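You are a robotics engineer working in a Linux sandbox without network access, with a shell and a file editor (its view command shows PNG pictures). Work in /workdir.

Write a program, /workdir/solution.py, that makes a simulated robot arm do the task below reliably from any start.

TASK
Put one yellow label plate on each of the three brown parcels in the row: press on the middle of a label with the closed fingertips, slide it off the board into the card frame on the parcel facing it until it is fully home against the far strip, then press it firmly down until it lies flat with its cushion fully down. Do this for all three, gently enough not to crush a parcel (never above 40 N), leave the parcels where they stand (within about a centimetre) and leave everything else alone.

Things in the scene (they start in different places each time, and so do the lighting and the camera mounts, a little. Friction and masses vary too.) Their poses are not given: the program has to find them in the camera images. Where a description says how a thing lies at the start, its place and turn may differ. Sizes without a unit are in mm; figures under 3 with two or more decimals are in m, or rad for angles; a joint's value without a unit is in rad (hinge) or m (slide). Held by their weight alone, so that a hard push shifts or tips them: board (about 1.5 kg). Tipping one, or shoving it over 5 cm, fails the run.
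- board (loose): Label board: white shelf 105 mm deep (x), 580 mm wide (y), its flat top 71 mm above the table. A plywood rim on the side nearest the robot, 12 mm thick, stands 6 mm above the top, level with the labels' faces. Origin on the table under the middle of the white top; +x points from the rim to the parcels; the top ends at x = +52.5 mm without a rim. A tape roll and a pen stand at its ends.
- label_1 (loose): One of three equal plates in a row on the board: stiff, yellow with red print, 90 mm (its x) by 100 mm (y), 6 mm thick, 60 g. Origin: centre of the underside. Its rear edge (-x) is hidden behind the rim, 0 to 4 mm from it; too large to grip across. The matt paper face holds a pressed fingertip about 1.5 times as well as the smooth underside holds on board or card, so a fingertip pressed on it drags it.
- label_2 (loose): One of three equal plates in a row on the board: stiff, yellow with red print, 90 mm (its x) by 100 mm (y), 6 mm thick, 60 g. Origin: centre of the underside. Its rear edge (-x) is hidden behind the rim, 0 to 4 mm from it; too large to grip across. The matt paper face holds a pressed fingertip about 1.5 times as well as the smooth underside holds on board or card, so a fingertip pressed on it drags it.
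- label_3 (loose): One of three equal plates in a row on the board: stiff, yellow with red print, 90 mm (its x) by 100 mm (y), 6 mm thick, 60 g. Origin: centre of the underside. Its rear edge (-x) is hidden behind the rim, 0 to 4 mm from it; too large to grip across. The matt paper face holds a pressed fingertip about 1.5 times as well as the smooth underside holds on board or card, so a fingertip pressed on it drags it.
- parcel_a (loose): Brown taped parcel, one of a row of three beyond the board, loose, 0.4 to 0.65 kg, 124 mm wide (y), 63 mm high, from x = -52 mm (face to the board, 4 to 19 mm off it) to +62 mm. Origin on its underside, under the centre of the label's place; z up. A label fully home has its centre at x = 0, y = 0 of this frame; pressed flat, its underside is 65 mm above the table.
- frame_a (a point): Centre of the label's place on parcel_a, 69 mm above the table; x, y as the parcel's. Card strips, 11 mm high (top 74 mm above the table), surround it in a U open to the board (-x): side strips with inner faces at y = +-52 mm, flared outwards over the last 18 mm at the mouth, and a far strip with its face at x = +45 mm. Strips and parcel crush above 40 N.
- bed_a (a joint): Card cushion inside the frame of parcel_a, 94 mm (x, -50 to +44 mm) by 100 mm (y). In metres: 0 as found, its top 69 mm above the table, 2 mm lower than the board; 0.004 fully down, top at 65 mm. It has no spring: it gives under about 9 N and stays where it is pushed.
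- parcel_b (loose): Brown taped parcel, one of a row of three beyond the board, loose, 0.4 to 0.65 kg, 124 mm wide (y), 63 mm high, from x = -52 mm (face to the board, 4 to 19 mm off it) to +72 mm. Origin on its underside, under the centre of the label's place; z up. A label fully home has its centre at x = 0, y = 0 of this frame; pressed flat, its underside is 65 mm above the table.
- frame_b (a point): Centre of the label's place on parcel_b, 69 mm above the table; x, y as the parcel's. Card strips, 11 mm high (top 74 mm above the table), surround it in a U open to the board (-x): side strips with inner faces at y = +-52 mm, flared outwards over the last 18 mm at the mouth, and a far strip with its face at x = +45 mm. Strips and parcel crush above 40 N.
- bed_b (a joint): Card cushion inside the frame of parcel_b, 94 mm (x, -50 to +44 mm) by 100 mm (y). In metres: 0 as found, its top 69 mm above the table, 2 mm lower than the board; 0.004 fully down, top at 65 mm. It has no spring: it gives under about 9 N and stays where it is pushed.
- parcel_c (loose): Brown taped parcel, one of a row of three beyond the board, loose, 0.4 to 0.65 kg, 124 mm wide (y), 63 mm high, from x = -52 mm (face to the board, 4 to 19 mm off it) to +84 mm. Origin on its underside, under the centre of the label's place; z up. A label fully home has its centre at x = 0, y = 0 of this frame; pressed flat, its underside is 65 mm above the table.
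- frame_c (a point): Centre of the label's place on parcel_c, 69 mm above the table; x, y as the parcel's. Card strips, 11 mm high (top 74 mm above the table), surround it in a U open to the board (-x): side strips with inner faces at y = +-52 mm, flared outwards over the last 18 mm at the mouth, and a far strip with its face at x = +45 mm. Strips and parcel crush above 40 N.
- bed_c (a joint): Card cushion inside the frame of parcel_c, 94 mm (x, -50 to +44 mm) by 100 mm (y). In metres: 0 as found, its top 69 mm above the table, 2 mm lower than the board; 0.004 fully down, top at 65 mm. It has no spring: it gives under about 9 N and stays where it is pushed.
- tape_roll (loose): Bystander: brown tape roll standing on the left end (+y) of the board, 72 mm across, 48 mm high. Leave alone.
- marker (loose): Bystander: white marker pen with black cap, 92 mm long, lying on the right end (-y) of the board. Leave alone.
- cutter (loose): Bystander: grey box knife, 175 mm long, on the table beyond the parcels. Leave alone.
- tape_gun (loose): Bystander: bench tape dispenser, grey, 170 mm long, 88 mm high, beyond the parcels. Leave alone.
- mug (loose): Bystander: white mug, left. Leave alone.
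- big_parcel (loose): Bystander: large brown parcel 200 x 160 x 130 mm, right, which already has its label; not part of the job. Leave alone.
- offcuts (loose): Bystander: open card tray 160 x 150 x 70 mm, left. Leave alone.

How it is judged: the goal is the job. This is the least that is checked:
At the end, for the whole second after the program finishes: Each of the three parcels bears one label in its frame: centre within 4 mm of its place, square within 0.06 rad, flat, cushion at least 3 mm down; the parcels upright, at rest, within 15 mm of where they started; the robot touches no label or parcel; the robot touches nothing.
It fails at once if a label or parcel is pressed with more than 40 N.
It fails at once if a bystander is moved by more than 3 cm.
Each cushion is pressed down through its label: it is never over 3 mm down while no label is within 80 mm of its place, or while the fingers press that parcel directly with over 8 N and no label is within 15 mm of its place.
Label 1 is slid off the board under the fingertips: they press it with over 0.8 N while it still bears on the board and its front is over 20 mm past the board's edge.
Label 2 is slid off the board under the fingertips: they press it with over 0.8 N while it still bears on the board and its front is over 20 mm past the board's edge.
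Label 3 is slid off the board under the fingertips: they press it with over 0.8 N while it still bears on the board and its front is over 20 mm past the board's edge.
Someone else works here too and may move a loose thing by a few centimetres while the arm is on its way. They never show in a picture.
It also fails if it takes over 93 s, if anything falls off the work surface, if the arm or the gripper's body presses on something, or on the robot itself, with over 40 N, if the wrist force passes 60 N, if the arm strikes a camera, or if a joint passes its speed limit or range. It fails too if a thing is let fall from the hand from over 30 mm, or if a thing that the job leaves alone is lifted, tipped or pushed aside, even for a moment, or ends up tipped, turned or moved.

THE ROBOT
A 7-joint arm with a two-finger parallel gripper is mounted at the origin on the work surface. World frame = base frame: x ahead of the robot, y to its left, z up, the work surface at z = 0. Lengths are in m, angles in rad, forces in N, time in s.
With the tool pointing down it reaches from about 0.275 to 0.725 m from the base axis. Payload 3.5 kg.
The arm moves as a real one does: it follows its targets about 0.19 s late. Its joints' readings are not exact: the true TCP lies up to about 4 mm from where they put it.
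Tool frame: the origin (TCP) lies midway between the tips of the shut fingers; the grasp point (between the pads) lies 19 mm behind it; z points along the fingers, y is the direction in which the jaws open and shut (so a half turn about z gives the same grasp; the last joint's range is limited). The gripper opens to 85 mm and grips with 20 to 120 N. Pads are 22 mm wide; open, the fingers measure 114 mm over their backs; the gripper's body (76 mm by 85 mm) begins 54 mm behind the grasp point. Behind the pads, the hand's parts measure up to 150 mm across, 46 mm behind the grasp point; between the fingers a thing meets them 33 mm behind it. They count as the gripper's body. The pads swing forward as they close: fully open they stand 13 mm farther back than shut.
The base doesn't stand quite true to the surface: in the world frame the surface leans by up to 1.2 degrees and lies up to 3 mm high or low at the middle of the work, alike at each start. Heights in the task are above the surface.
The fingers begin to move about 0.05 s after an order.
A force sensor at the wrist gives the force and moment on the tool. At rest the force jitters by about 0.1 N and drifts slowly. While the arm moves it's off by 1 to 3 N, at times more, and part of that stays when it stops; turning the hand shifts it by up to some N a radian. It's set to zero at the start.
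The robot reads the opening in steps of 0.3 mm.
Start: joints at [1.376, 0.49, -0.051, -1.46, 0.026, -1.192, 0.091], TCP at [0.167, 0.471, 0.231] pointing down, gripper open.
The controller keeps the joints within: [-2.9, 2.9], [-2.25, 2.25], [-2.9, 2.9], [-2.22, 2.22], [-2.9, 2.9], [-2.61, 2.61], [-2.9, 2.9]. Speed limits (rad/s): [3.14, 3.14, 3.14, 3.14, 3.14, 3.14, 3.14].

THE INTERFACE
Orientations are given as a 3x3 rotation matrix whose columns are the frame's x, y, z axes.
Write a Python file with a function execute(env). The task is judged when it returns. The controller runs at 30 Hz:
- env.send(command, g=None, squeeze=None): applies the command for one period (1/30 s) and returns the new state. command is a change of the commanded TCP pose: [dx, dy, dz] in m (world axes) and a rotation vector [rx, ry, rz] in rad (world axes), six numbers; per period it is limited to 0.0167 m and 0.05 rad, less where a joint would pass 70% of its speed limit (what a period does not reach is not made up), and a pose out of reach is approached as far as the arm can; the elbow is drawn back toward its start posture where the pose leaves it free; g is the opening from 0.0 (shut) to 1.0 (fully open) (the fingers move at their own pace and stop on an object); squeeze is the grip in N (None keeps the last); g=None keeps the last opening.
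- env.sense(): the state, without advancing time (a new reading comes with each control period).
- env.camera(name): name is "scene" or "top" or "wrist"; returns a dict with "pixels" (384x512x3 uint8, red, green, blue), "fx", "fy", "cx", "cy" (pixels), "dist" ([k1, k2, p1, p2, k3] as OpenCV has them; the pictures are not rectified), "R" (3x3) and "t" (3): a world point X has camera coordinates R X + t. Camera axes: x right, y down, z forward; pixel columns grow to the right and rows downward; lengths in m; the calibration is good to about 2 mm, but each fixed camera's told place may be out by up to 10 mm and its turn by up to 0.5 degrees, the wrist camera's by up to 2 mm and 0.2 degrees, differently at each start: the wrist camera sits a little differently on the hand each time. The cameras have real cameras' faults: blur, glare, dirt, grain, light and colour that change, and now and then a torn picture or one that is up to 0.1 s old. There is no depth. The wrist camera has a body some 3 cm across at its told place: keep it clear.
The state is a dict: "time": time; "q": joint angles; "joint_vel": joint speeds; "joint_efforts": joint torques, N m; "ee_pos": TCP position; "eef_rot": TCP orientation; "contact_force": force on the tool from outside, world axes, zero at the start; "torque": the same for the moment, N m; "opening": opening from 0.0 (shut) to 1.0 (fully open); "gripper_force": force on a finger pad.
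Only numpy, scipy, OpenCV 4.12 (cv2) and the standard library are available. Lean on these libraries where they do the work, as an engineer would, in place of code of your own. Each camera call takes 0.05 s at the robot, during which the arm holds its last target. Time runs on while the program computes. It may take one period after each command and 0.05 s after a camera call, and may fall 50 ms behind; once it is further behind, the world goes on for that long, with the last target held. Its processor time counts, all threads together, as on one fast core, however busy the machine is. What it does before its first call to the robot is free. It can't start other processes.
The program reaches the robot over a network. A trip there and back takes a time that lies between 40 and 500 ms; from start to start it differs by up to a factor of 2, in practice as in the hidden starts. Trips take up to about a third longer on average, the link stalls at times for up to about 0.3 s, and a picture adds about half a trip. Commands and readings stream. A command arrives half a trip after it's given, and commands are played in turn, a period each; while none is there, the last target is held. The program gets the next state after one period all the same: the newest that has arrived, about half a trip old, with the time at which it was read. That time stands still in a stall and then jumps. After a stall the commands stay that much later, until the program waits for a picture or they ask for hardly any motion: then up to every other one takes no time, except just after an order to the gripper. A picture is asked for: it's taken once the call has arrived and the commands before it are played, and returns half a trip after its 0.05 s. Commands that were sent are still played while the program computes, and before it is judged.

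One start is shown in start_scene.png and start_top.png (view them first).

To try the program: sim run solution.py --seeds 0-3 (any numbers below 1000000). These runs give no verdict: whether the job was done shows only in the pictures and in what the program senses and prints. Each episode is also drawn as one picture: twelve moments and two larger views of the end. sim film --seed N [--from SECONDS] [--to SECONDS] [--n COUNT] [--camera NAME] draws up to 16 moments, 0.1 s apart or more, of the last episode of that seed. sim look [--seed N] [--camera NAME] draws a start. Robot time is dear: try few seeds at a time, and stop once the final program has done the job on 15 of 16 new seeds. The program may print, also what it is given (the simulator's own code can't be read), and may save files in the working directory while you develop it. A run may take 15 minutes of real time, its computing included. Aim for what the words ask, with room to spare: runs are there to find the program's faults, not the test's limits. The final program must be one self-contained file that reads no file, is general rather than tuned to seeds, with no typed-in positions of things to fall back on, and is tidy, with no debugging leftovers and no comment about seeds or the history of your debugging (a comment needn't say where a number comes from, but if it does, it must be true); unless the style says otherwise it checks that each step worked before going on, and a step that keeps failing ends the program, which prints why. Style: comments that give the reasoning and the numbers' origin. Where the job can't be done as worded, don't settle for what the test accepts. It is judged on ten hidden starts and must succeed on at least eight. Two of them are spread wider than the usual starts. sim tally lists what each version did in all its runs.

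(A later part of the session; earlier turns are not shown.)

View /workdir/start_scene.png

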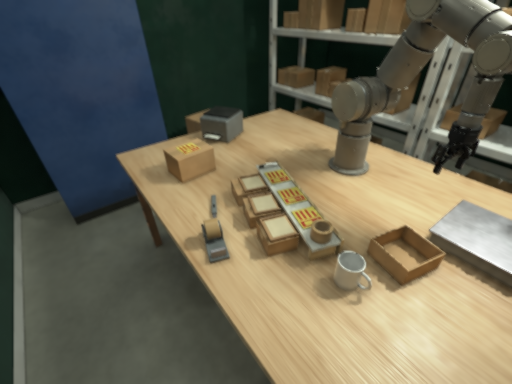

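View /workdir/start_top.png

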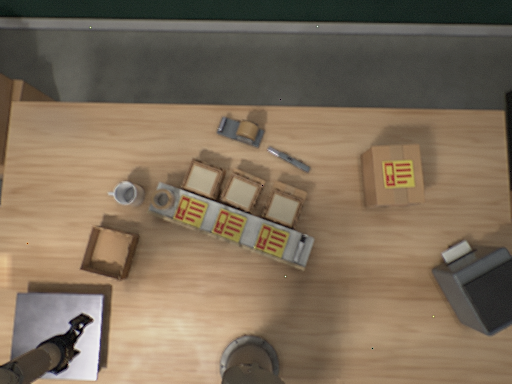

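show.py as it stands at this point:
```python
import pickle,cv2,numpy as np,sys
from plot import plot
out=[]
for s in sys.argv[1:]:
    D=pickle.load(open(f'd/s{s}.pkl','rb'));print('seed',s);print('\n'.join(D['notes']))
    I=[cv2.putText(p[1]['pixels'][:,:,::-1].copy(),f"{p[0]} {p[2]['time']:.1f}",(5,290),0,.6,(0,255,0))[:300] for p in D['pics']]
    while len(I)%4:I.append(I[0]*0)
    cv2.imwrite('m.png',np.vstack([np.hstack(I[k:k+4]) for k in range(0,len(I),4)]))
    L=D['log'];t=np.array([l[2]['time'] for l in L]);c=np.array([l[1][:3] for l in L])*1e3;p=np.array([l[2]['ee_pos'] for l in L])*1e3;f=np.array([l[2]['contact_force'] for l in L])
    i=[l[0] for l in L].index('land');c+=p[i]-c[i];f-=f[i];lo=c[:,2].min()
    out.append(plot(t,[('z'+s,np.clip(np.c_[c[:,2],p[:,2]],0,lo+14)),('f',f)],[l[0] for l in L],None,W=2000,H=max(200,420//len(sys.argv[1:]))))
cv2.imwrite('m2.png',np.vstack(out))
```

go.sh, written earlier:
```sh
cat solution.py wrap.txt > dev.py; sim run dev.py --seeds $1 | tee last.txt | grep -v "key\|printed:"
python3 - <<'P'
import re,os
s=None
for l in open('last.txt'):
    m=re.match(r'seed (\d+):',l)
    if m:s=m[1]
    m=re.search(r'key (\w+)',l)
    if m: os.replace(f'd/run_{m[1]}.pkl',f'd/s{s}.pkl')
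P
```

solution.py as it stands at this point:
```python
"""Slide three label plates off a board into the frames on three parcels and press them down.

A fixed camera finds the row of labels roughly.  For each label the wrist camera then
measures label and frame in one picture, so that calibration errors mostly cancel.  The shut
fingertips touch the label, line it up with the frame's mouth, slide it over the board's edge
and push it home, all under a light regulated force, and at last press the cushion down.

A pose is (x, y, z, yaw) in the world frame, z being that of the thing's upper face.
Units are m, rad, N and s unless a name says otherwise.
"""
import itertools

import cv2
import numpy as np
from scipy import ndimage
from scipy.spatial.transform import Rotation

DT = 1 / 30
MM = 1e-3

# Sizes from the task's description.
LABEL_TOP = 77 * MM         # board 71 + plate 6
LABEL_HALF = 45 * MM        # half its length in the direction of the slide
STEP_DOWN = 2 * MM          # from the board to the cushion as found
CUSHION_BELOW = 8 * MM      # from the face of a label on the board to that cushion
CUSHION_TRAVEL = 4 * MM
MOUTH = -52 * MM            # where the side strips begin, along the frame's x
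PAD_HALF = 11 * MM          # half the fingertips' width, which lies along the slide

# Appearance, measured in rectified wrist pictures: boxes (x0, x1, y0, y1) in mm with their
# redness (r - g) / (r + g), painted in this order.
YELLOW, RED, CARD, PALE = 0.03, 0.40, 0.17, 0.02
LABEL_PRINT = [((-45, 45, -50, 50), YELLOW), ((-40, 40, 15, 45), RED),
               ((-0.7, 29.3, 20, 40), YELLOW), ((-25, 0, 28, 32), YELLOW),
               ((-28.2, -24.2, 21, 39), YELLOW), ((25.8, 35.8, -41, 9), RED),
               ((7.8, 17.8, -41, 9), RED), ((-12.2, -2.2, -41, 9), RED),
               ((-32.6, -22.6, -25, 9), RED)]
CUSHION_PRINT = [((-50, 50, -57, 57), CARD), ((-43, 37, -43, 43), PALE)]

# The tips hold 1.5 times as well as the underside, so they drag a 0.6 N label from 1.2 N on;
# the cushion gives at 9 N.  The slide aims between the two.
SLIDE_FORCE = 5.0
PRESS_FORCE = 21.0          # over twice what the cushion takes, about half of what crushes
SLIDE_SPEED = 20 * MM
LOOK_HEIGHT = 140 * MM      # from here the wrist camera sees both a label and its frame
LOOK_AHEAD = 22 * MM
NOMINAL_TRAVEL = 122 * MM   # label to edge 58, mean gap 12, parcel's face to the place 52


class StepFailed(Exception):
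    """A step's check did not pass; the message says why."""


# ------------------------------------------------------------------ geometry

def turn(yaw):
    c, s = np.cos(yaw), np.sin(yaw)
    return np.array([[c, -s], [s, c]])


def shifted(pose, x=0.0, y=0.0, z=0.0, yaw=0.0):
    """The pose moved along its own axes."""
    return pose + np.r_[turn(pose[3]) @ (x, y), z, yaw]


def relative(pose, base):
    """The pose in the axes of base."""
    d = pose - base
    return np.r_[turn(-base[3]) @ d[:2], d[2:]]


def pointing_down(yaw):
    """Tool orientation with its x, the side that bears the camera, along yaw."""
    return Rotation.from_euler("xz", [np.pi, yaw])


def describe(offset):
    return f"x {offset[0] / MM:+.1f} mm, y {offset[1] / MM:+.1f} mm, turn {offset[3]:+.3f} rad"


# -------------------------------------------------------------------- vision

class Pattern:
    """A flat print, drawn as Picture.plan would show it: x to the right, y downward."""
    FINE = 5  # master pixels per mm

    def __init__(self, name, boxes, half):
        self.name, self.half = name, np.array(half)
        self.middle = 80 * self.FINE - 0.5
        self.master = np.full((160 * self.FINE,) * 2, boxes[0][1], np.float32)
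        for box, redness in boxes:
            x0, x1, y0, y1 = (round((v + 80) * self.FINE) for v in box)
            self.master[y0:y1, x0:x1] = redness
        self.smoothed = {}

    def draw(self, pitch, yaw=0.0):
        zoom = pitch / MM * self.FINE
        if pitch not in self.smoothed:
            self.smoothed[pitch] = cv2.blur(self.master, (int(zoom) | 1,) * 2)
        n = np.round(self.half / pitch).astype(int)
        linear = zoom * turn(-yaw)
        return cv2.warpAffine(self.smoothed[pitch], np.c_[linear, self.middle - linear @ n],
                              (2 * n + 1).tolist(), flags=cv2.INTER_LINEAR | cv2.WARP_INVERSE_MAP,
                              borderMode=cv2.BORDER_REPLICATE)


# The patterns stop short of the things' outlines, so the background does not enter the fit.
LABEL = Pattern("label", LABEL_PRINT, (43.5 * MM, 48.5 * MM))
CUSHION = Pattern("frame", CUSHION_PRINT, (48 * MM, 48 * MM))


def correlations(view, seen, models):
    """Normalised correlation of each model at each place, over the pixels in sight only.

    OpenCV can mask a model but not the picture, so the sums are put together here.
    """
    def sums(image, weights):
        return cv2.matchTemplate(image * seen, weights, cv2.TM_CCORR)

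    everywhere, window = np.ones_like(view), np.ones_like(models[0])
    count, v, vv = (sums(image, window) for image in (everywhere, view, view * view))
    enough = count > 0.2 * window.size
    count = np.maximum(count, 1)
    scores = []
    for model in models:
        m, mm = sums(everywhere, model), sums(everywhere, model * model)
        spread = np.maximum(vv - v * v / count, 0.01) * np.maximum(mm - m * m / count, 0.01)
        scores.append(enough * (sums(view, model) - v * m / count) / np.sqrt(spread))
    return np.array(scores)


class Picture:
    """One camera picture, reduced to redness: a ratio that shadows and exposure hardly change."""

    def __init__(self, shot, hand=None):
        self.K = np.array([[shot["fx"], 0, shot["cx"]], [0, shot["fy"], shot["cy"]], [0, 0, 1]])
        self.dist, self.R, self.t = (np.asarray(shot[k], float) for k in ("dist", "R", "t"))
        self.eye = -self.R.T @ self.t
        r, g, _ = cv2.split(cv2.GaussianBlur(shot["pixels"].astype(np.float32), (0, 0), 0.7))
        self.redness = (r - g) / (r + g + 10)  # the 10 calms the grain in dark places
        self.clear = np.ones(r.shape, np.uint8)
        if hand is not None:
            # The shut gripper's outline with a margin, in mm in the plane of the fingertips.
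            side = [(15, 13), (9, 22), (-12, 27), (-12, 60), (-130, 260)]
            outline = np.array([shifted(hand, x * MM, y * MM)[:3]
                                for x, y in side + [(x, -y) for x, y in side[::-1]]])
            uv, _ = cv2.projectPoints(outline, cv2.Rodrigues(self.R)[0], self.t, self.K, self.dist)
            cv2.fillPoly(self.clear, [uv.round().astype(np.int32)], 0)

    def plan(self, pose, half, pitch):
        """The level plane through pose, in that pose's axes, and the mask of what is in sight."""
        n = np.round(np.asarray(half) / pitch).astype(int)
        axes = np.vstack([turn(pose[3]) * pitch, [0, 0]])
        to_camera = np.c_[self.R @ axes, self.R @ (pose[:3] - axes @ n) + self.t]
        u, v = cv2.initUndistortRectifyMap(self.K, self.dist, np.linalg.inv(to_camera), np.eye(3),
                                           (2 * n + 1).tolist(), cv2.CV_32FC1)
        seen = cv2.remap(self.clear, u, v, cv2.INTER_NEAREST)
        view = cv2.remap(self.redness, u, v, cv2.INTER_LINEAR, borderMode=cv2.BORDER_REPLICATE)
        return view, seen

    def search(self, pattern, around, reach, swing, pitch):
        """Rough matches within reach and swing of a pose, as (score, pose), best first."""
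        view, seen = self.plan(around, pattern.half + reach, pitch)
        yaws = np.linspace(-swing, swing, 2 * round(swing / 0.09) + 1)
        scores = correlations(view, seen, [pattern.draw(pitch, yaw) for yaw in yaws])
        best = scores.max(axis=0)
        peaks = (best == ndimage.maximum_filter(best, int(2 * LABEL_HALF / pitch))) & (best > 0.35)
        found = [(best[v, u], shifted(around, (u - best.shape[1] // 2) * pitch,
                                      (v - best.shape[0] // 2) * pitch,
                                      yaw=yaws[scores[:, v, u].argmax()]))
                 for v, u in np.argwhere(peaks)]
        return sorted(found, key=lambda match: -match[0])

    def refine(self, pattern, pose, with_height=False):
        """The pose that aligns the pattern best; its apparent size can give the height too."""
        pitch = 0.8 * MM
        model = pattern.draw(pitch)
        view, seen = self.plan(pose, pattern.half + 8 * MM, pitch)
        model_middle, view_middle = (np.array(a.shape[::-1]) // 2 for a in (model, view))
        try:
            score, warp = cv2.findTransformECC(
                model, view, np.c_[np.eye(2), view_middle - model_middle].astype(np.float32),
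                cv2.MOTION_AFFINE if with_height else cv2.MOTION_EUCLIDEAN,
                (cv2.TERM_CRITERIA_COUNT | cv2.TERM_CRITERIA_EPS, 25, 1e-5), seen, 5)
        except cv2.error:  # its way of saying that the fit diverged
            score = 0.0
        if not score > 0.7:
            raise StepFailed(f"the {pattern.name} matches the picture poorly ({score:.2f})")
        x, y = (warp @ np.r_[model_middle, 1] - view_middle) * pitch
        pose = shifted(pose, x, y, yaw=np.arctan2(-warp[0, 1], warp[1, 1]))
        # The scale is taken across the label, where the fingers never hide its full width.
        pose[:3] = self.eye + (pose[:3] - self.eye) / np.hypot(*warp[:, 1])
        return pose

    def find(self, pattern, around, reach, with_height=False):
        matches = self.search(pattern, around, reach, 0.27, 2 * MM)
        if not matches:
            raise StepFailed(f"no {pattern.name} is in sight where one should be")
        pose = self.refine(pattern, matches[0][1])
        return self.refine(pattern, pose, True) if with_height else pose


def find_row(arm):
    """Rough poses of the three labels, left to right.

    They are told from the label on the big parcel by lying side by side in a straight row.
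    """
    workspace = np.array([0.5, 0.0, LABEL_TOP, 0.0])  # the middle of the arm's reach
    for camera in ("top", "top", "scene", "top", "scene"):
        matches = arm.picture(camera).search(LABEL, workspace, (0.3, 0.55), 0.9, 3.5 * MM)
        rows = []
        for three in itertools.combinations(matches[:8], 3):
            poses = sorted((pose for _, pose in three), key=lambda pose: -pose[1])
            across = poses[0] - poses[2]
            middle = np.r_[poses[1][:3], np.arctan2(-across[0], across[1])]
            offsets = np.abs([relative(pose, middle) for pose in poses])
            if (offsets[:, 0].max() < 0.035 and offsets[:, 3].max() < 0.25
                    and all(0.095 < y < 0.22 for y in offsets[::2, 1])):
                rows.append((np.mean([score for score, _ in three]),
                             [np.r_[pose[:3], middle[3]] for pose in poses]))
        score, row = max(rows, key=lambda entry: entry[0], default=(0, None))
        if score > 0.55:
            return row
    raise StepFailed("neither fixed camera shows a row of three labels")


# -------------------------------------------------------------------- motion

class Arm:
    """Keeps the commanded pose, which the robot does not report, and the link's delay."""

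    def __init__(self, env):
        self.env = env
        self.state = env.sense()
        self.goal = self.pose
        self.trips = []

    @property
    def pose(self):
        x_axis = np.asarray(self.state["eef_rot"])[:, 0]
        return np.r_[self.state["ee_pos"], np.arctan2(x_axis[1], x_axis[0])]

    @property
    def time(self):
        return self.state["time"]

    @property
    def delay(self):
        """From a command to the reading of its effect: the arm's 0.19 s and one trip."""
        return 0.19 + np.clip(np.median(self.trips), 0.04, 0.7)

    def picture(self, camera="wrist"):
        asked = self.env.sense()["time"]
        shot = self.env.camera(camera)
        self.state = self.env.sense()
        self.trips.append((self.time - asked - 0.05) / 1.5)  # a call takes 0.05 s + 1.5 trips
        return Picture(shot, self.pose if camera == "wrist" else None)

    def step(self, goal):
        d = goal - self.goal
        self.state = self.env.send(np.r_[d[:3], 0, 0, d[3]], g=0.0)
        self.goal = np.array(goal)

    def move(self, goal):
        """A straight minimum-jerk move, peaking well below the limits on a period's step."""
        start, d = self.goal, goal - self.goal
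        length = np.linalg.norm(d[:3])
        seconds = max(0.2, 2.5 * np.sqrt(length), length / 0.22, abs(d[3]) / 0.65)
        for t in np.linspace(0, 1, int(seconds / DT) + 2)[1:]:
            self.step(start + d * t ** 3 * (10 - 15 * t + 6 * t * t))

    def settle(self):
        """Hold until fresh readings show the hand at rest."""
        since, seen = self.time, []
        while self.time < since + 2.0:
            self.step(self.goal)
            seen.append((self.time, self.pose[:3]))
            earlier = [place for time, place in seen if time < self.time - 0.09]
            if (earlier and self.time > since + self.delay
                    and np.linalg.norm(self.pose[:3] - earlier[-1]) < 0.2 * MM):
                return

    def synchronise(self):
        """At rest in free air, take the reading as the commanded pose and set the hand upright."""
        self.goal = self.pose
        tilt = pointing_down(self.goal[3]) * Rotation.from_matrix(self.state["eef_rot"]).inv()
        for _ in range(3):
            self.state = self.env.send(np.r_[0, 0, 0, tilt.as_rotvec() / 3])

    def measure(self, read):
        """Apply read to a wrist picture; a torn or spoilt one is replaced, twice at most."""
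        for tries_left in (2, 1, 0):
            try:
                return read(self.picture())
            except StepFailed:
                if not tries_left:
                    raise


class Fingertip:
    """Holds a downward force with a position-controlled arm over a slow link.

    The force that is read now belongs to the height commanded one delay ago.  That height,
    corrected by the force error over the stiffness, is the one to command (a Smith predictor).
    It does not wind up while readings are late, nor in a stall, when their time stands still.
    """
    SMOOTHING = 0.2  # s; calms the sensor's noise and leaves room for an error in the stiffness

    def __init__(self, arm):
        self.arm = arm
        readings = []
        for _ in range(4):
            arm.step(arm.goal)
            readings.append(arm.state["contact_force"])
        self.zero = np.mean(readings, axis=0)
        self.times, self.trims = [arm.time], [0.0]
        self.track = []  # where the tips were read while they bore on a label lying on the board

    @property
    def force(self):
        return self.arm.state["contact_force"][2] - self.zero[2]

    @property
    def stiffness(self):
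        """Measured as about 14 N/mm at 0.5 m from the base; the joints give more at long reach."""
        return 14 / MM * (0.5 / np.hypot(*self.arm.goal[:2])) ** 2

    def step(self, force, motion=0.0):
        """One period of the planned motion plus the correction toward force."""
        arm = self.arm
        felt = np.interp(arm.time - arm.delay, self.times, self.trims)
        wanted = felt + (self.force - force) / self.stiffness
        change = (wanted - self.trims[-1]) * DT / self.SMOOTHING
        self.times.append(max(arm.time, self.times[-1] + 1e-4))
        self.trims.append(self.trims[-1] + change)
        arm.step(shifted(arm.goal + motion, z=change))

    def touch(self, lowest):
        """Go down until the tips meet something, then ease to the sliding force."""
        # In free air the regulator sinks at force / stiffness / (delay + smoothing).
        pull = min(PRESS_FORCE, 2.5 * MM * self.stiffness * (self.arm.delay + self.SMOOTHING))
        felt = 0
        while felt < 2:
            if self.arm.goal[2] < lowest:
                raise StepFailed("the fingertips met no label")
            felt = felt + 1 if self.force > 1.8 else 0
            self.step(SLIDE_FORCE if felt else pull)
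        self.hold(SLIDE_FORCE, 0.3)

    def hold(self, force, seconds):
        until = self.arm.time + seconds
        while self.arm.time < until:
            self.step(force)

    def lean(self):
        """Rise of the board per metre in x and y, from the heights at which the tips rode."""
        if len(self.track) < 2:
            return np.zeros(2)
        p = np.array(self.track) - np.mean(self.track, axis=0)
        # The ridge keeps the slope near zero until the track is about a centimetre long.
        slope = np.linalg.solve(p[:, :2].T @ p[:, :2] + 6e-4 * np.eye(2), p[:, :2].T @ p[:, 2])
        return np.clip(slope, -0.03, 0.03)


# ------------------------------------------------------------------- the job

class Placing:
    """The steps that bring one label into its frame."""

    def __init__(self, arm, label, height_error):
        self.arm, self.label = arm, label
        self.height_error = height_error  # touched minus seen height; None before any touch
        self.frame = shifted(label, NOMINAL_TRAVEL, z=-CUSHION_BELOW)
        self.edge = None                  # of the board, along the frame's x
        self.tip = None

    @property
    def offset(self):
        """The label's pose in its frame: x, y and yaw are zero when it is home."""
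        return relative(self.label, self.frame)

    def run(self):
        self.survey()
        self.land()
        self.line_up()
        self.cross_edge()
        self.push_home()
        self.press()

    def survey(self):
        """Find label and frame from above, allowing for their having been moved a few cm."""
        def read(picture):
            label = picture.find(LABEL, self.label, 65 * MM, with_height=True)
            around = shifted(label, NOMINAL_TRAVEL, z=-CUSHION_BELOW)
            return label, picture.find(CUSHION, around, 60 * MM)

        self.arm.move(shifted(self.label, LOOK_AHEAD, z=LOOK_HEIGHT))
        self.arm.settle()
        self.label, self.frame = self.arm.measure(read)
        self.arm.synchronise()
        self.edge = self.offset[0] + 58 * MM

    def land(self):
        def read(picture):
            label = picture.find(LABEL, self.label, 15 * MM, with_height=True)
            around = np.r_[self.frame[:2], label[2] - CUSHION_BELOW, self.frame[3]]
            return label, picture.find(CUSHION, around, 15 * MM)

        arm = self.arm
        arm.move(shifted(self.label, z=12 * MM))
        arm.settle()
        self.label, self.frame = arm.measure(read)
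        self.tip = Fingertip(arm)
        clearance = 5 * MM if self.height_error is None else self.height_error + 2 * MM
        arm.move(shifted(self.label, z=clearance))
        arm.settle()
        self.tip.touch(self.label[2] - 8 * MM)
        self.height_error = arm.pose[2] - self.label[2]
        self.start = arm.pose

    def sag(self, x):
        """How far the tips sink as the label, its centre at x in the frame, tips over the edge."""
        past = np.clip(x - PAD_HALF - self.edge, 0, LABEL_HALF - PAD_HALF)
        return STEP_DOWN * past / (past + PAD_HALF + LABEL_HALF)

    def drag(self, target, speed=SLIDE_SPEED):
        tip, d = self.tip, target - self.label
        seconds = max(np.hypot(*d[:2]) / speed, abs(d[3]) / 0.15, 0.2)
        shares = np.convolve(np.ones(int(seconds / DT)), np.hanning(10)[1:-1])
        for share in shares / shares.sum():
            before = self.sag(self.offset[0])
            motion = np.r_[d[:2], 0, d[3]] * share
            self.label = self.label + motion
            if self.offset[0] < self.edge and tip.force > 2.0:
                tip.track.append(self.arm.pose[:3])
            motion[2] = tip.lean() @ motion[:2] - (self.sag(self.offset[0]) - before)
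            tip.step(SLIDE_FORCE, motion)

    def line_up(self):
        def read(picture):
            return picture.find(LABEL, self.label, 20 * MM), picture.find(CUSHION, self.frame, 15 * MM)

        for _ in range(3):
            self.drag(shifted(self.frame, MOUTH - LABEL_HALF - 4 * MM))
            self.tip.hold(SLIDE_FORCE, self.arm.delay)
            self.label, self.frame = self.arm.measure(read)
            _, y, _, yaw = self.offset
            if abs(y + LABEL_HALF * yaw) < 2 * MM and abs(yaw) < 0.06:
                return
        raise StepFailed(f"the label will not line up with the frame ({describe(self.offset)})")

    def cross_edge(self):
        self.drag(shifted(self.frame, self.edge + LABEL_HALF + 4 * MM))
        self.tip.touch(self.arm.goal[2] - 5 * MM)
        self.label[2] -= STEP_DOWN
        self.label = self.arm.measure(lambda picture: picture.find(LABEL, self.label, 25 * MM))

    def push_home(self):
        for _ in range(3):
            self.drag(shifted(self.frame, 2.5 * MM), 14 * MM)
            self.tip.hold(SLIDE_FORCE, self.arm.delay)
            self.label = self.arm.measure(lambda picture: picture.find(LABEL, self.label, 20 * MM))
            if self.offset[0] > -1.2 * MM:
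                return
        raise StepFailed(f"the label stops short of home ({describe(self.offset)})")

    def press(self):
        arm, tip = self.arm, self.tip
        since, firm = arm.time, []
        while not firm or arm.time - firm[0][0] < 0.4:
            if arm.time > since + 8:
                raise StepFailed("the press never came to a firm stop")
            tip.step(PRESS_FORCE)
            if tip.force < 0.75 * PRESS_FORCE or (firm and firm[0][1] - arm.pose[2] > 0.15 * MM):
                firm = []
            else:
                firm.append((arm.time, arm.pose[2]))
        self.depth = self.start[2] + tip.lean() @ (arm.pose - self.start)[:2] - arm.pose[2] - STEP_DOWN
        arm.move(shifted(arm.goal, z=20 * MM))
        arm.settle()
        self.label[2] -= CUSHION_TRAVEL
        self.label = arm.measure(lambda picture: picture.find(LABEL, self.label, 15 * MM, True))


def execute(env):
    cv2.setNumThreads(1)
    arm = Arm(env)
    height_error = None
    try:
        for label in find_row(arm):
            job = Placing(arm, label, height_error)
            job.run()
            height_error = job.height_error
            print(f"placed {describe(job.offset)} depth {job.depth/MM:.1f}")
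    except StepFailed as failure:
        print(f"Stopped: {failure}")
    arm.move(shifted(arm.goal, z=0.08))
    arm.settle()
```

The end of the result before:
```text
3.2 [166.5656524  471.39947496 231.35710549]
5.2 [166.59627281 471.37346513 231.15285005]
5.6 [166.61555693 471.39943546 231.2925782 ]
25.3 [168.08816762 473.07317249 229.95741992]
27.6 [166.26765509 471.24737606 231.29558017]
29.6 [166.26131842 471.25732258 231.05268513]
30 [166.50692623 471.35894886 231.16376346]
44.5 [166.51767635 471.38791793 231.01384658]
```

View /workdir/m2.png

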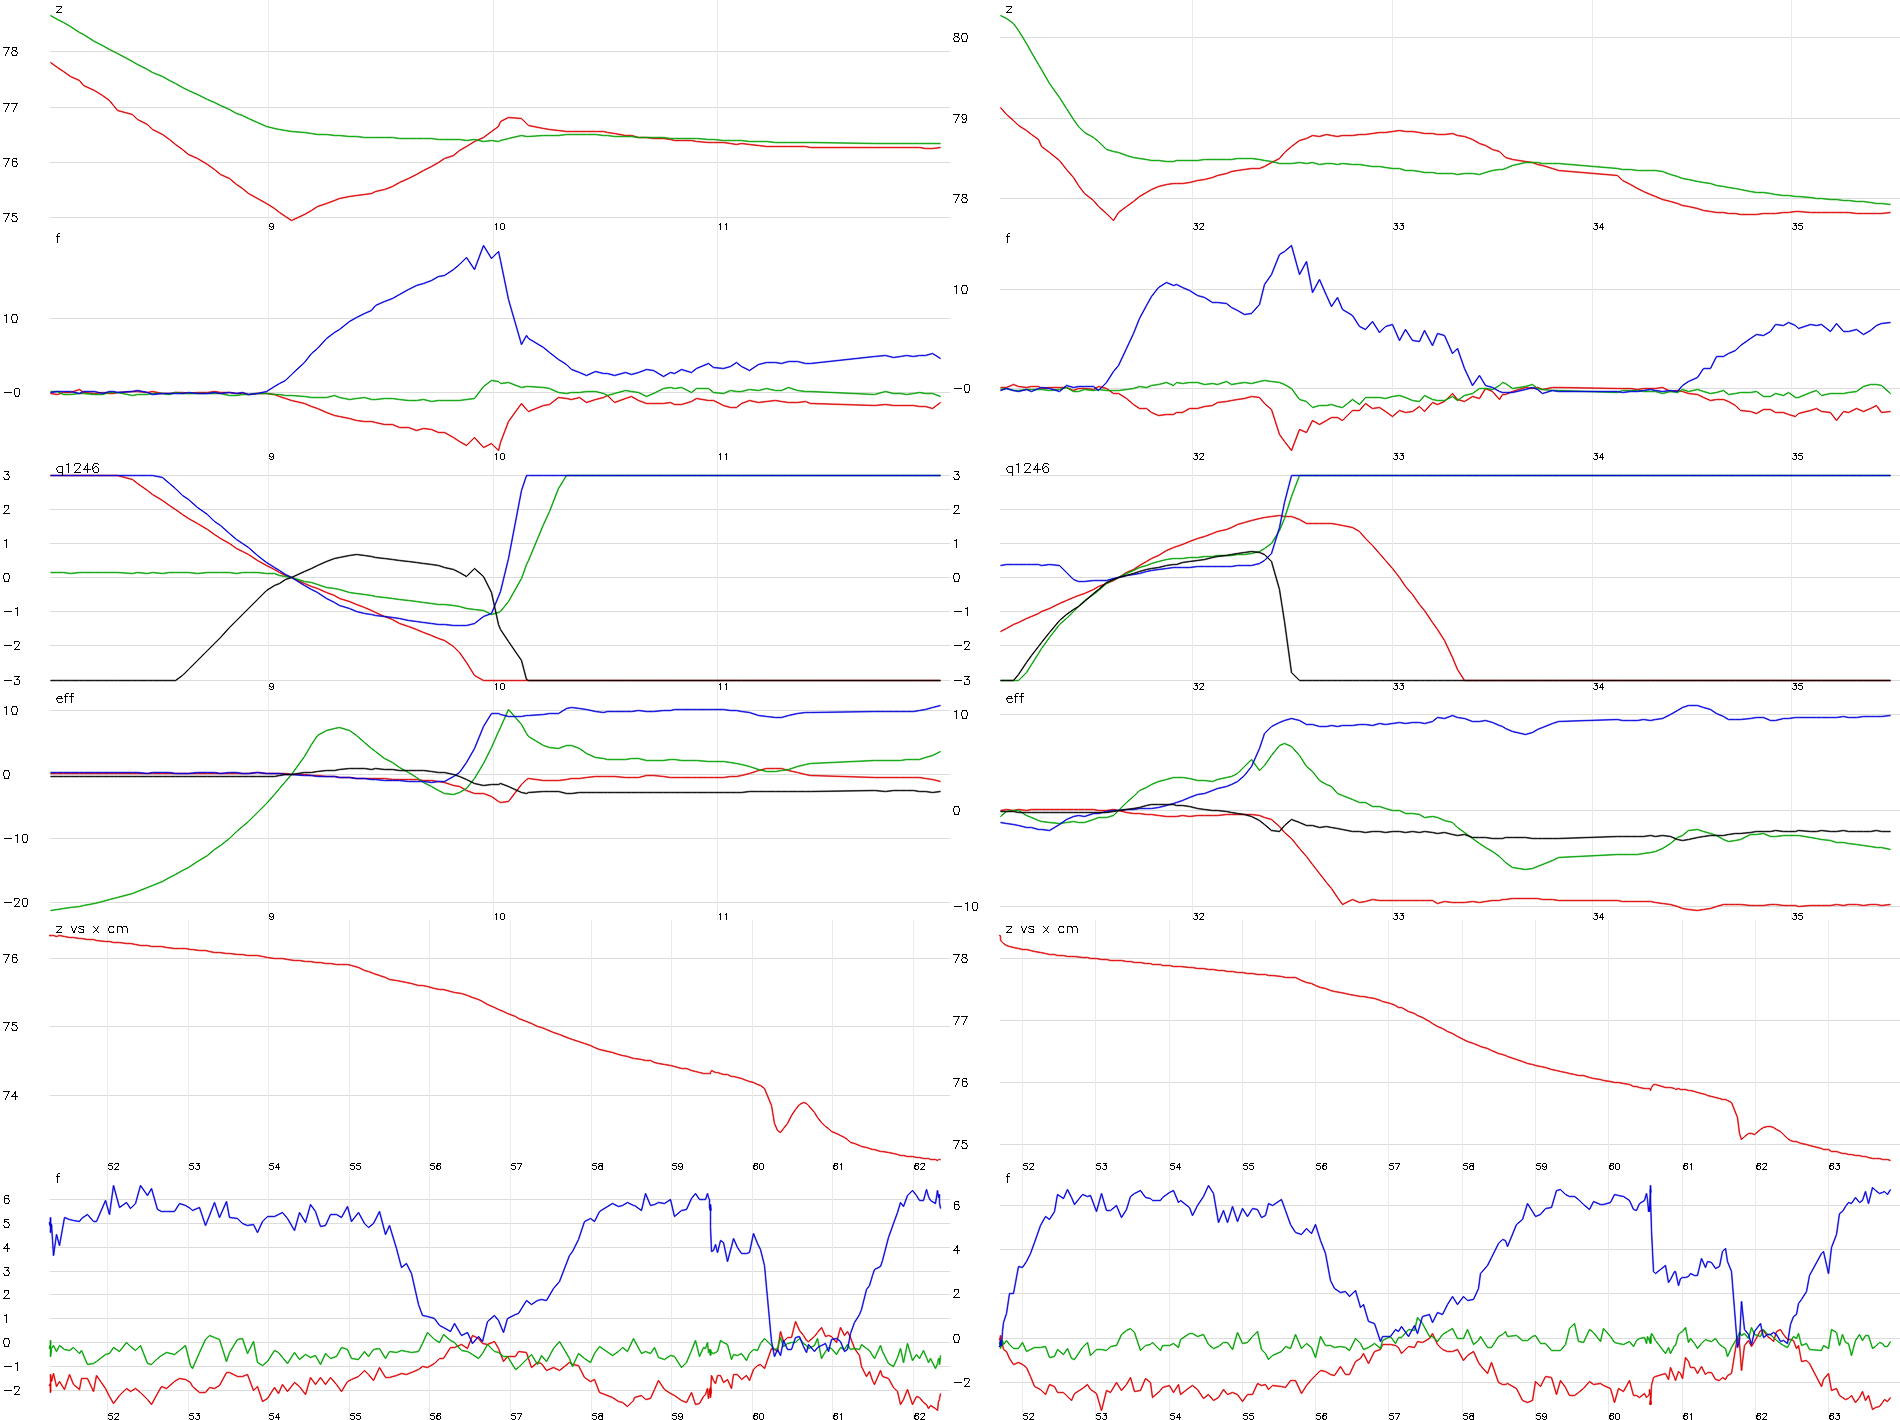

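```bash
cd /workdir; python3 - <<'E'
s=open('solution.py').read()
s=s[:s.index('class Fingertip:')]
s=s.replace("SLIDE_FORCE = 5.0","SLIDE_FORCE = 5.5").replace("SLIDE_SPEED = 20 * MM\n","SLIDE_SPEED = 18 * MM       # an unforeseen slope of 1% then changes the force by about 1.5 N\n")
s=s.replace("PAD_HALF = 11 * MM          # half the fingertips' width, which lies along the slide\n","LABEL_TO_EDGE = 58 * MM     # board 105 - half a label 45 - mean gap at the rim 2\nTIME_LIMIT = 93.0\n")
s=s.replace("STEP_DOWN = 2","LABEL_SIDE = 50 * MM        # half its width\nSTEP_DOWN = 2")
s+='''class Fingertip:
    """Holds a downward force with a position-controlled arm over a slow link.

    The force that is read now belongs to the height commanded one delay ago.  That height,
    corrected by the force error over the stiffness, is the one to command (a Smith predictor).
    It does not wind up while readings are late, nor in a stall, when their time stands still.
    """
    SMOOTHING = 0.2  # s; calms the sensor's noise and leaves room for an error in the stiffness

    def __init__(self, arm):
        """To be made at rest in free air: every large move shifts the sensor's zero."""
        self.arm = arm
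        readings = []
        for _ in range(4):
            arm.step(arm.goal)
            readings.append(arm.state["contact_force"][2])
        self.zero = np.mean(readings)
        self.times, self.trims = [arm.time], [0.0]

    @property
    def force(self):
        return self.arm.state["contact_force"][2] - self.zero

    @property
    def stiffness(self):
        """Measured as about 14 N/mm at 0.5 m from the base and 7 N/mm at 0.7 m."""
        return 14 / MM * (0.5 / np.hypot(*self.arm.goal[:2])) ** 2

    def step(self, force, motion=0.0):
        """One period of the planned motion plus the correction toward force."""
        arm = self.arm
        if self.force > 32:
            raise StepFailed(f"the force rose to {self.force:.0f} N, too near the 40 N that crush")
        felt = np.interp(arm.time - arm.delay, self.times, self.trims)
        # Joint friction makes brief peaks; backing off for all of one would lose the label.
        wanted = felt + min(self.force - force, 4.0) / self.stiffness
        change = (wanted - self.trims[-1]) * DT / self.SMOOTHING
        self.times.append(max(arm.time, self.times[-1] + 1e-4))
        self.trims.append(self.trims[-1] + change)
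        arm.step(shifted(arm.goal + motion, z=change))

    def glide_down(self, depth):
        """Sink along a shallow slope until the tips bear on something, by depth at most.

        Gliding forward, the joints already run the way they will in the slide.  After a landing
        straight down they would have to reverse, and their friction would jolt the force.
        """
        arm = self.arm
        lowest = arm.goal[2] - depth
        # What is commanded during one delay after the first touch makes the sliding force.
        sink = np.clip(SLIDE_FORCE / self.stiffness / arm.delay, 1 * MM, 2 * MM) * DT
        times, touches = [-np.inf] * 3, 0
        while touches < 3:
            if arm.goal[2] < lowest:
                raise StepFailed("the fingertips met no label")
            times.append(arm.time)
            touches = touches + 1 if self.force > 1.5 else 0
            if times[-1] == times[-4]:  # a stall: do not go on blind
                arm.step(arm.goal)
            else:
                arm.step(shifted(arm.goal, GLIDE_RATIO * sink, z=0.0 if touches else -sink))

    def rest(self):
        """Let the arm catch up, and the tips regain the label if they have lost it."""
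        arm, since = self.arm, self.arm.time
        while (arm.time < since + arm.delay + 0.1 or self.force < 0.55 * SLIDE_FORCE
               or (np.hypot(*(arm.goal - arm.pose)[:2]) > 1 * MM and arm.time < since + 1.2)):
            if arm.time > since + 5:
                raise StepFailed("the fingertips lost the label")
            self.step(SLIDE_FORCE)


# ------------------------------------------------------------------- the job

class Placing:
    """The steps that bring one label into its frame."""

    def __init__(self, arm, label, height_error):
        self.arm, self.label = arm, label
        self.height_error = height_error  # touched minus seen height; None before any touch
        self.frame = shifted(label, NOMINAL_TRAVEL, z=-CUSHION_BELOW)
        self.origin = label               # where the label lay before it was dragged
        self.track = []                   # the tips' readings while they dragged it on the board
        self.tip = None

    @property
    def offset(self):
        """The label's pose in its frame: x, y and yaw are zero when it is home."""
        return relative(self.label, self.frame)

    def past_edge(self, pose):
        """How far a pose lies beyond the board's edge."""
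        return relative(pose, self.origin)[0] - LABEL_TO_EDGE

    def rear_past_edge(self):
        """The same for the label's hindmost corner: at zero the label drops off the board."""
        return min(self.past_edge(shifted(self.label, -LABEL_HALF, y))
                   for y in (-LABEL_SIDE, LABEL_SIDE))

    def run(self):
        """Place the label, starting afresh from where it lies if a step fails; returns depth."""
        for tries_left in (2, 1, 0):
            try:
                self.survey()
                self.land()
                if self.past_edge(self.label) < 0:
                    self.line_up()
                if self.rear_past_edge() < 0:
                    self.cross_edge()
                self.push_home()
                return self.press()
            except StepFailed as failure:
                if not tries_left or self.arm.time > TIME_LIMIT - 12:
                    raise
                print(f"Trying again: {failure}")
                self.arm.move(shifted(self.arm.goal, z=20 * MM))

    def locate(self, picture, reach):
        """Measure the label, its height included, and the frame while that is uncovered."""
        label = picture.find(LABEL, self.label, reach, with_height=True)
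        if not self.track:
            self.origin = label
        if self.past_edge(label) < -25 * MM:
            around = shifted(self.origin, NOMINAL_TRAVEL, z=-CUSHION_BELOW)
            self.frame = picture.find(CUSHION, around, 60 * MM)
        self.label = label

    def survey(self):
        """Look from above.  The search is wide, for things may have been moved by a few cm."""
        self.arm.move(shifted(self.label, LOOK_AHEAD, z=LOOK_HEIGHT))
        self.arm.settle()
        self.arm.measure(lambda picture: self.locate(picture, 65 * MM))
        self.arm.synchronise()

    def land(self):
        """Measure again from close by, then set the tips on the label's middle."""
        arm = self.arm
        # The camera's told place may be 2 mm out; the first touch shows how much it is.
        error, margin = (0.0, 3 * MM) if self.height_error is None else (self.height_error, 1.5 * MM)
        # The tips can only slip forward, so they are aimed 5 mm behind the centre.
        back = -5 * MM - GLIDE_RATIO * margin
        arm.move(shifted(self.label, back - 8 * MM, z=12 * MM))
        arm.settle()
        arm.measure(lambda picture: self.locate(picture, 50 * MM))
        self.tip = Fingertip(arm)
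        arm.move(shifted(self.label, back, z=error + margin))
        self.tip.glide_down(margin + 6 * MM)
        self.height_error = arm.pose[2] - self.label[2]

    def lean(self):
        """Rise of the board per metre in x and y, from the heights at which the tips rode."""
        if not self.track:
            return np.zeros(2)
        p = np.array(self.track) - np.mean(self.track, axis=0)
        # The ridge keeps the slope near zero until the track is about a centimetre long.
        slope = np.linalg.solve(p[:, :2].T @ p[:, :2] + 6e-4 * np.eye(2), p[:, :2].T @ p[:, 2])
        return np.clip(slope, -0.03, 0.03)

    def sag(self, hand):
        """How far the tips sink below their level on the board.

        As they pass the edge, the label's front tips onto the cushion and they go down about
        half the step (the table is from measured slides); the rest comes as its rear drops.
        """
        tipped = np.interp(self.past_edge(hand) / MM, (3, 14, 22, 30, 45),
                           (0, 0.45, 0.72, 0.86, 1.05)) * MM
        return np.interp(self.rear_past_edge(), (0, 3 * MM), (tipped, STEP_DOWN))

    def drag(self, target, top_speed=SLIDE_SPEED):
        """Move the hand as the label is to move, then measure how far the label has followed."""
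        arm, tip = self.arm, self.tip
        d = (target - self.label) * (1, 1, 0, 1)
        # The small tips can turn the label only while it slides: allow 1 mm for each 0.01 rad.
        length = left = max(np.hypot(*d[:2]), 0.1 * abs(d[3]))
        speed, acceleration = GLIDE_RATIO * MM, 70 * MM
        while left > 1e-6:
            # Slow down where the tips grow light, and toward the end.
            allowed = top_speed * np.interp(tip.force, (1.5, 4.0), (0.15, 1.0))
            speed = min(speed + acceleration * DT, allowed, np.sqrt(2 * acceleration * left))
            advance = min(speed * DT, left)
            left -= advance
            motion = d * advance / length
            if self.past_edge(arm.pose) < 0 and abs(tip.force - SLIDE_FORCE) < 3:
                self.track.append(arm.pose[:3])
            sag = self.sag(arm.goal)
            self.label = self.label + motion
            motion[2] = self.lean() @ motion[:2] + sag - self.sag(arm.goal + motion)
            tip.step(SLIDE_FORCE, motion)
        tip.rest()
        self.label[2] = arm.pose[2] - self.height_error
        arm.measure(self.follow)

    def follow(self, picture):
        """Measure the label under the tips, and the frame while that is uncovered."""
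        self.label = picture.find(LABEL, self.label, 25 * MM)
        if self.offset[0] < MOUTH - LABEL_HALF:
            self.frame = picture.find(CUSHION, self.frame, 50 * MM)
        if np.hypot(*(self.arm.pose - self.label)[:2]) > 18 * MM:
            raise StepFailed("the fingertips slipped off the label's middle")

    def line_up(self):
        """Bring the label onto the frame's axis, its front 4 mm short of the mouth."""
        for _ in range(3):
            self.drag(shifted(self.frame, MOUTH - LABEL_HALF - 4 * MM))
            _, y, _, yaw = self.offset
            if abs(y + LABEL_HALF * yaw) < 2 * MM and abs(yaw) < 0.05:  # the play is 2 mm a side
                return
        raise StepFailed(f"the label will not line up with the frame ({describe(self.offset)})")

    def cross_edge(self):
        """Slide on until the label's rear has dropped off the edge, which is known to 2 mm."""
        self.drag(shifted(self.frame, min(self.offset[0] - self.rear_past_edge() + 4 * MM, 0)))

    def push_home(self):
        """Aim a little beyond the far strip: the tips slip there rather than shove the parcel."""
        for _ in range(3):
            self.drag(shifted(self.frame, 2.5 * MM), 12 * MM)
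            if self.offset[0] > -1.2 * MM:
                return
        raise StepFailed(f"the label stops short of home ({describe(self.offset)})")

    def press(self):
        """Press until a firm force moves nothing any more, let go, and check depth and place."""
        arm, tip = self.arm, self.tip
        since = firm_since = arm.time
        bottom = arm.pose
        while arm.time < firm_since + 0.4:
            if arm.time > since + 10:
                raise StepFailed("the press never came to a firm stop")
            tip.step(PRESS_FORCE)
            if tip.force < 0.75 * PRESS_FORCE or arm.pose[2] < bottom[2] - 0.15 * MM:
                firm_since, bottom = arm.time, arm.pose
        # Up and then back, which shows the camera more of the label.
        arm.move(shifted(arm.goal, z=12 * MM))
        arm.move(shifted(arm.goal, -25 * MM, z=15 * MM))
        arm.settle()
        self.label[2] = bottom[2] - self.height_error
        self.label = arm.measure(lambda picture: picture.find(LABEL, self.label, 15 * MM))

        on_board = np.mean(self.track, axis=0)
        depth = on_board[2] + self.lean() @ (bottom[:2] - on_board[:2]) - STEP_DOWN - bottom[2]
        if depth < CUSHION_TRAVEL - 0.8 * MM:
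            raise StepFailed(f"the cushion went down by only {depth / MM:.1f} mm")
        x, y, _, yaw = self.offset
        if not (-2 * MM < x < 5 * MM and abs(y) < 3 * MM and abs(yaw) < 0.05):
            raise StepFailed(f"the pressed label is off its place ({describe(self.offset)})")
        return depth


def execute(env):
    cv2.setNumThreads(1)  # the time of all threads counts
    arm = Arm(env)
    height_error = None
    try:
        for number, label in enumerate(find_row(arm), 1):
            job = Placing(arm, label, height_error)
            depth = job.run()
            height_error = job.height_error
            print(f"Label {number} is home ({describe(job.offset)}), "
                  f"pressed down {depth / MM:.1f} mm")
    except StepFailed as failure:
        print(f"Stopped: {failure}")
    arm.move(shifted(arm.goal, z=60 * MM))
    arm.settle()
'''
s=s.replace("LOOK_HEIGHT =","GLIDE_RATIO = 3.0           # forward over downward speed in the landing\nLOOK_HEIGHT =",1)
open('solution.py','w').write(s)
w=open('wrap.txt').read().replace("edge {(self.edge or 0)*1e3:.1f}","rear {self.rear_past_edge()*1e3:.1f}")
open('wrap.txt','w').write(w)
E
bash go.sh 0-2; python3 show.py 0 1 2
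```

View /workdir/m2.png

```text
seed 0: stopped at 11.04 s: the program stopped with an error, or used up its computing time (11.04 s)
  peaks (forces smoothed over 0.04 s; joint_speed as a share of its limit): {'wrist_N': 9.77, 'joint_speed': 0.27}
    Traceback (most recent call last):
      File "/workdir/dev.py", line 596, in execute
        try: _exec(e)
             ~~~~~^^^
      File "/workdir/dev.py", line 559, in execute
        depth = job.run()
      File "/workdir/dev.py", line 407, in run
        self.land()
        ~~~~~~~~~^^
      File "/workdir/dev.py", line 578, in g
        _L['notes'].append(f"{self.arm.time:5.1f} {n:10s} {describe(o)} dz {o[2]*1e3:.1f} L {np.round(self.label*1e3,1)} F {np.round(self.frame*1e3,1)} tip {np.round(relative(self.arm.pose,self.label)*1e3,1)} lean {self.tip and np.round(self.tip.lean()*1e3,1)} rear {self.rear_past_edge()*1e3:.1f} dly {self.arm.delay:.2f} sc {_sc}");_sc.clear()
                                                                                                                                                                                                                                             ^^^^^^^^^^^^^
    AttributeError: 'Fingertip' object has no attribute 'lean'
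seed 1: stopped at 8.61 s: the program stopped with an error, or used up its computing time (8.61 s, 0.05 s of it while the program computed)
  peaks (forces smoothed over 0.04 s; joint_speed as a share of its limit): {'wrist_N': 8.11, 'joint_speed': 0.22}
    Traceback (most recent call last):
      File "/workdir/dev.py", line 596, in execute
        try: _exec(e)
             ~~~~~^^^
      File "/workdir/dev.py", line 559, in execute
        depth = job.run()
      File "/workdir/dev.py", line 407, in run
        self.land()
        ~~~~~~~~~^^
      File "/workdir/dev.py", line 578, in g
        _L['notes'].append(f"{self.arm.time:5.1f} {n:10s} {describe(o)} dz {o[2]*1e3:.1f} L {np.round(self.label*1e3,1)} F {np.round(self.frame*1e3,1)} tip {np.round(relative(self.arm.pose,self.label)*1e3,1)} lean {self.tip and np.round(self.tip.lean()*1e3,1)} rear {self.rear_past_edge()*1e3:.1f} dly {self.arm.delay:.2f} sc {_sc}");_sc.clear()
                                                                                                                                                                                                                                             ^^^^^^^^^^^^^
    AttributeError: 'Fingertip' object has no attribute 'lean'
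seed 2: stopped at 7.60 s: the program stopped with an error, or used up its computing time (7.6 s)
  peaks (forces smoothed over 0.04 s; joint_speed as a share of its limit): {'wrist_N': 10.14, 'joint_speed': 0.25}
    Traceback (most recent call last):
      File "/workdir/dev.py", line 596, in execute
        try: _exec(e)
             ~~~~~^^^
      File "/workdir/dev.py", line 559, in execute
        depth = job.run()
      File "/workdir/dev.py", line 407, in run
        self.land()
        ~~~~~~~~~^^
      File "/workdir/dev.py", line 578, in g
        _L['notes'].append(f"{self.arm.time:5.1f} {n:10s} {describe(o)} dz {o[2]*1e3:.1f} L {np.round(self.label*1e3,1)} F {np.round(self.frame*1e3,1)} tip {np.round(relative(self.arm.pose,self.label)*1e3,1)} lean {self.tip and np.round(self.tip.lean()*1e3,1)} rear {self.rear_past_edge()*1e3:.1f} dly {self.arm.delay:.2f} sc {_sc}");_sc.clear()
                                                                                                                                                                                                                                             ^^^^^^^^^^^^^
    AttributeError: 'Fingertip' object has no attribute 'lean'
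seed 0 drawn, picture: /workdir/pics/film_6_0.png
seed 1 drawn, picture: /workdir/pics/film_6_1.png
seed 2 drawn, picture: /workdir/pics/film_6_2.png
3 run
seed 0
  3.9 survey     x -122.5 mm, y -5.7 mm, turn -0.040 rad dz 8.0 L [471.7  52.1  78.2 -74.4] F [594.3  53.5  70.2 -34.7] tip [ 33.6   9.  143.   10.6] lean None rear -103.0 dly 0.37 sc [0.97, 0.97, 0.92]
seed 1
  3.2 survey     x -125.6 mm, y +10.6 mm, turn -0.074 rad dz 8.0 L [487.3 295.   75.2  35. ] F [613.3 298.1  67.2 109.1] tip [ 15.5  13.9 146.   10.2] lean None rear -103.0 dly 0.31 sc [0.98, 0.98, 0.99]
seed 2
  3.4 survey     x -120.8 mm, y -6.7 mm, turn +0.031 rad dz 8.0 L [420.8 108.4  77.5 -16.4] F [541.8 109.3  69.5 -47.6] tip [ 32.5   7.8 143.7   3.3] lean None rear -103.0 dly 0.33 sc [0.92, 0.92, 0.98]
```

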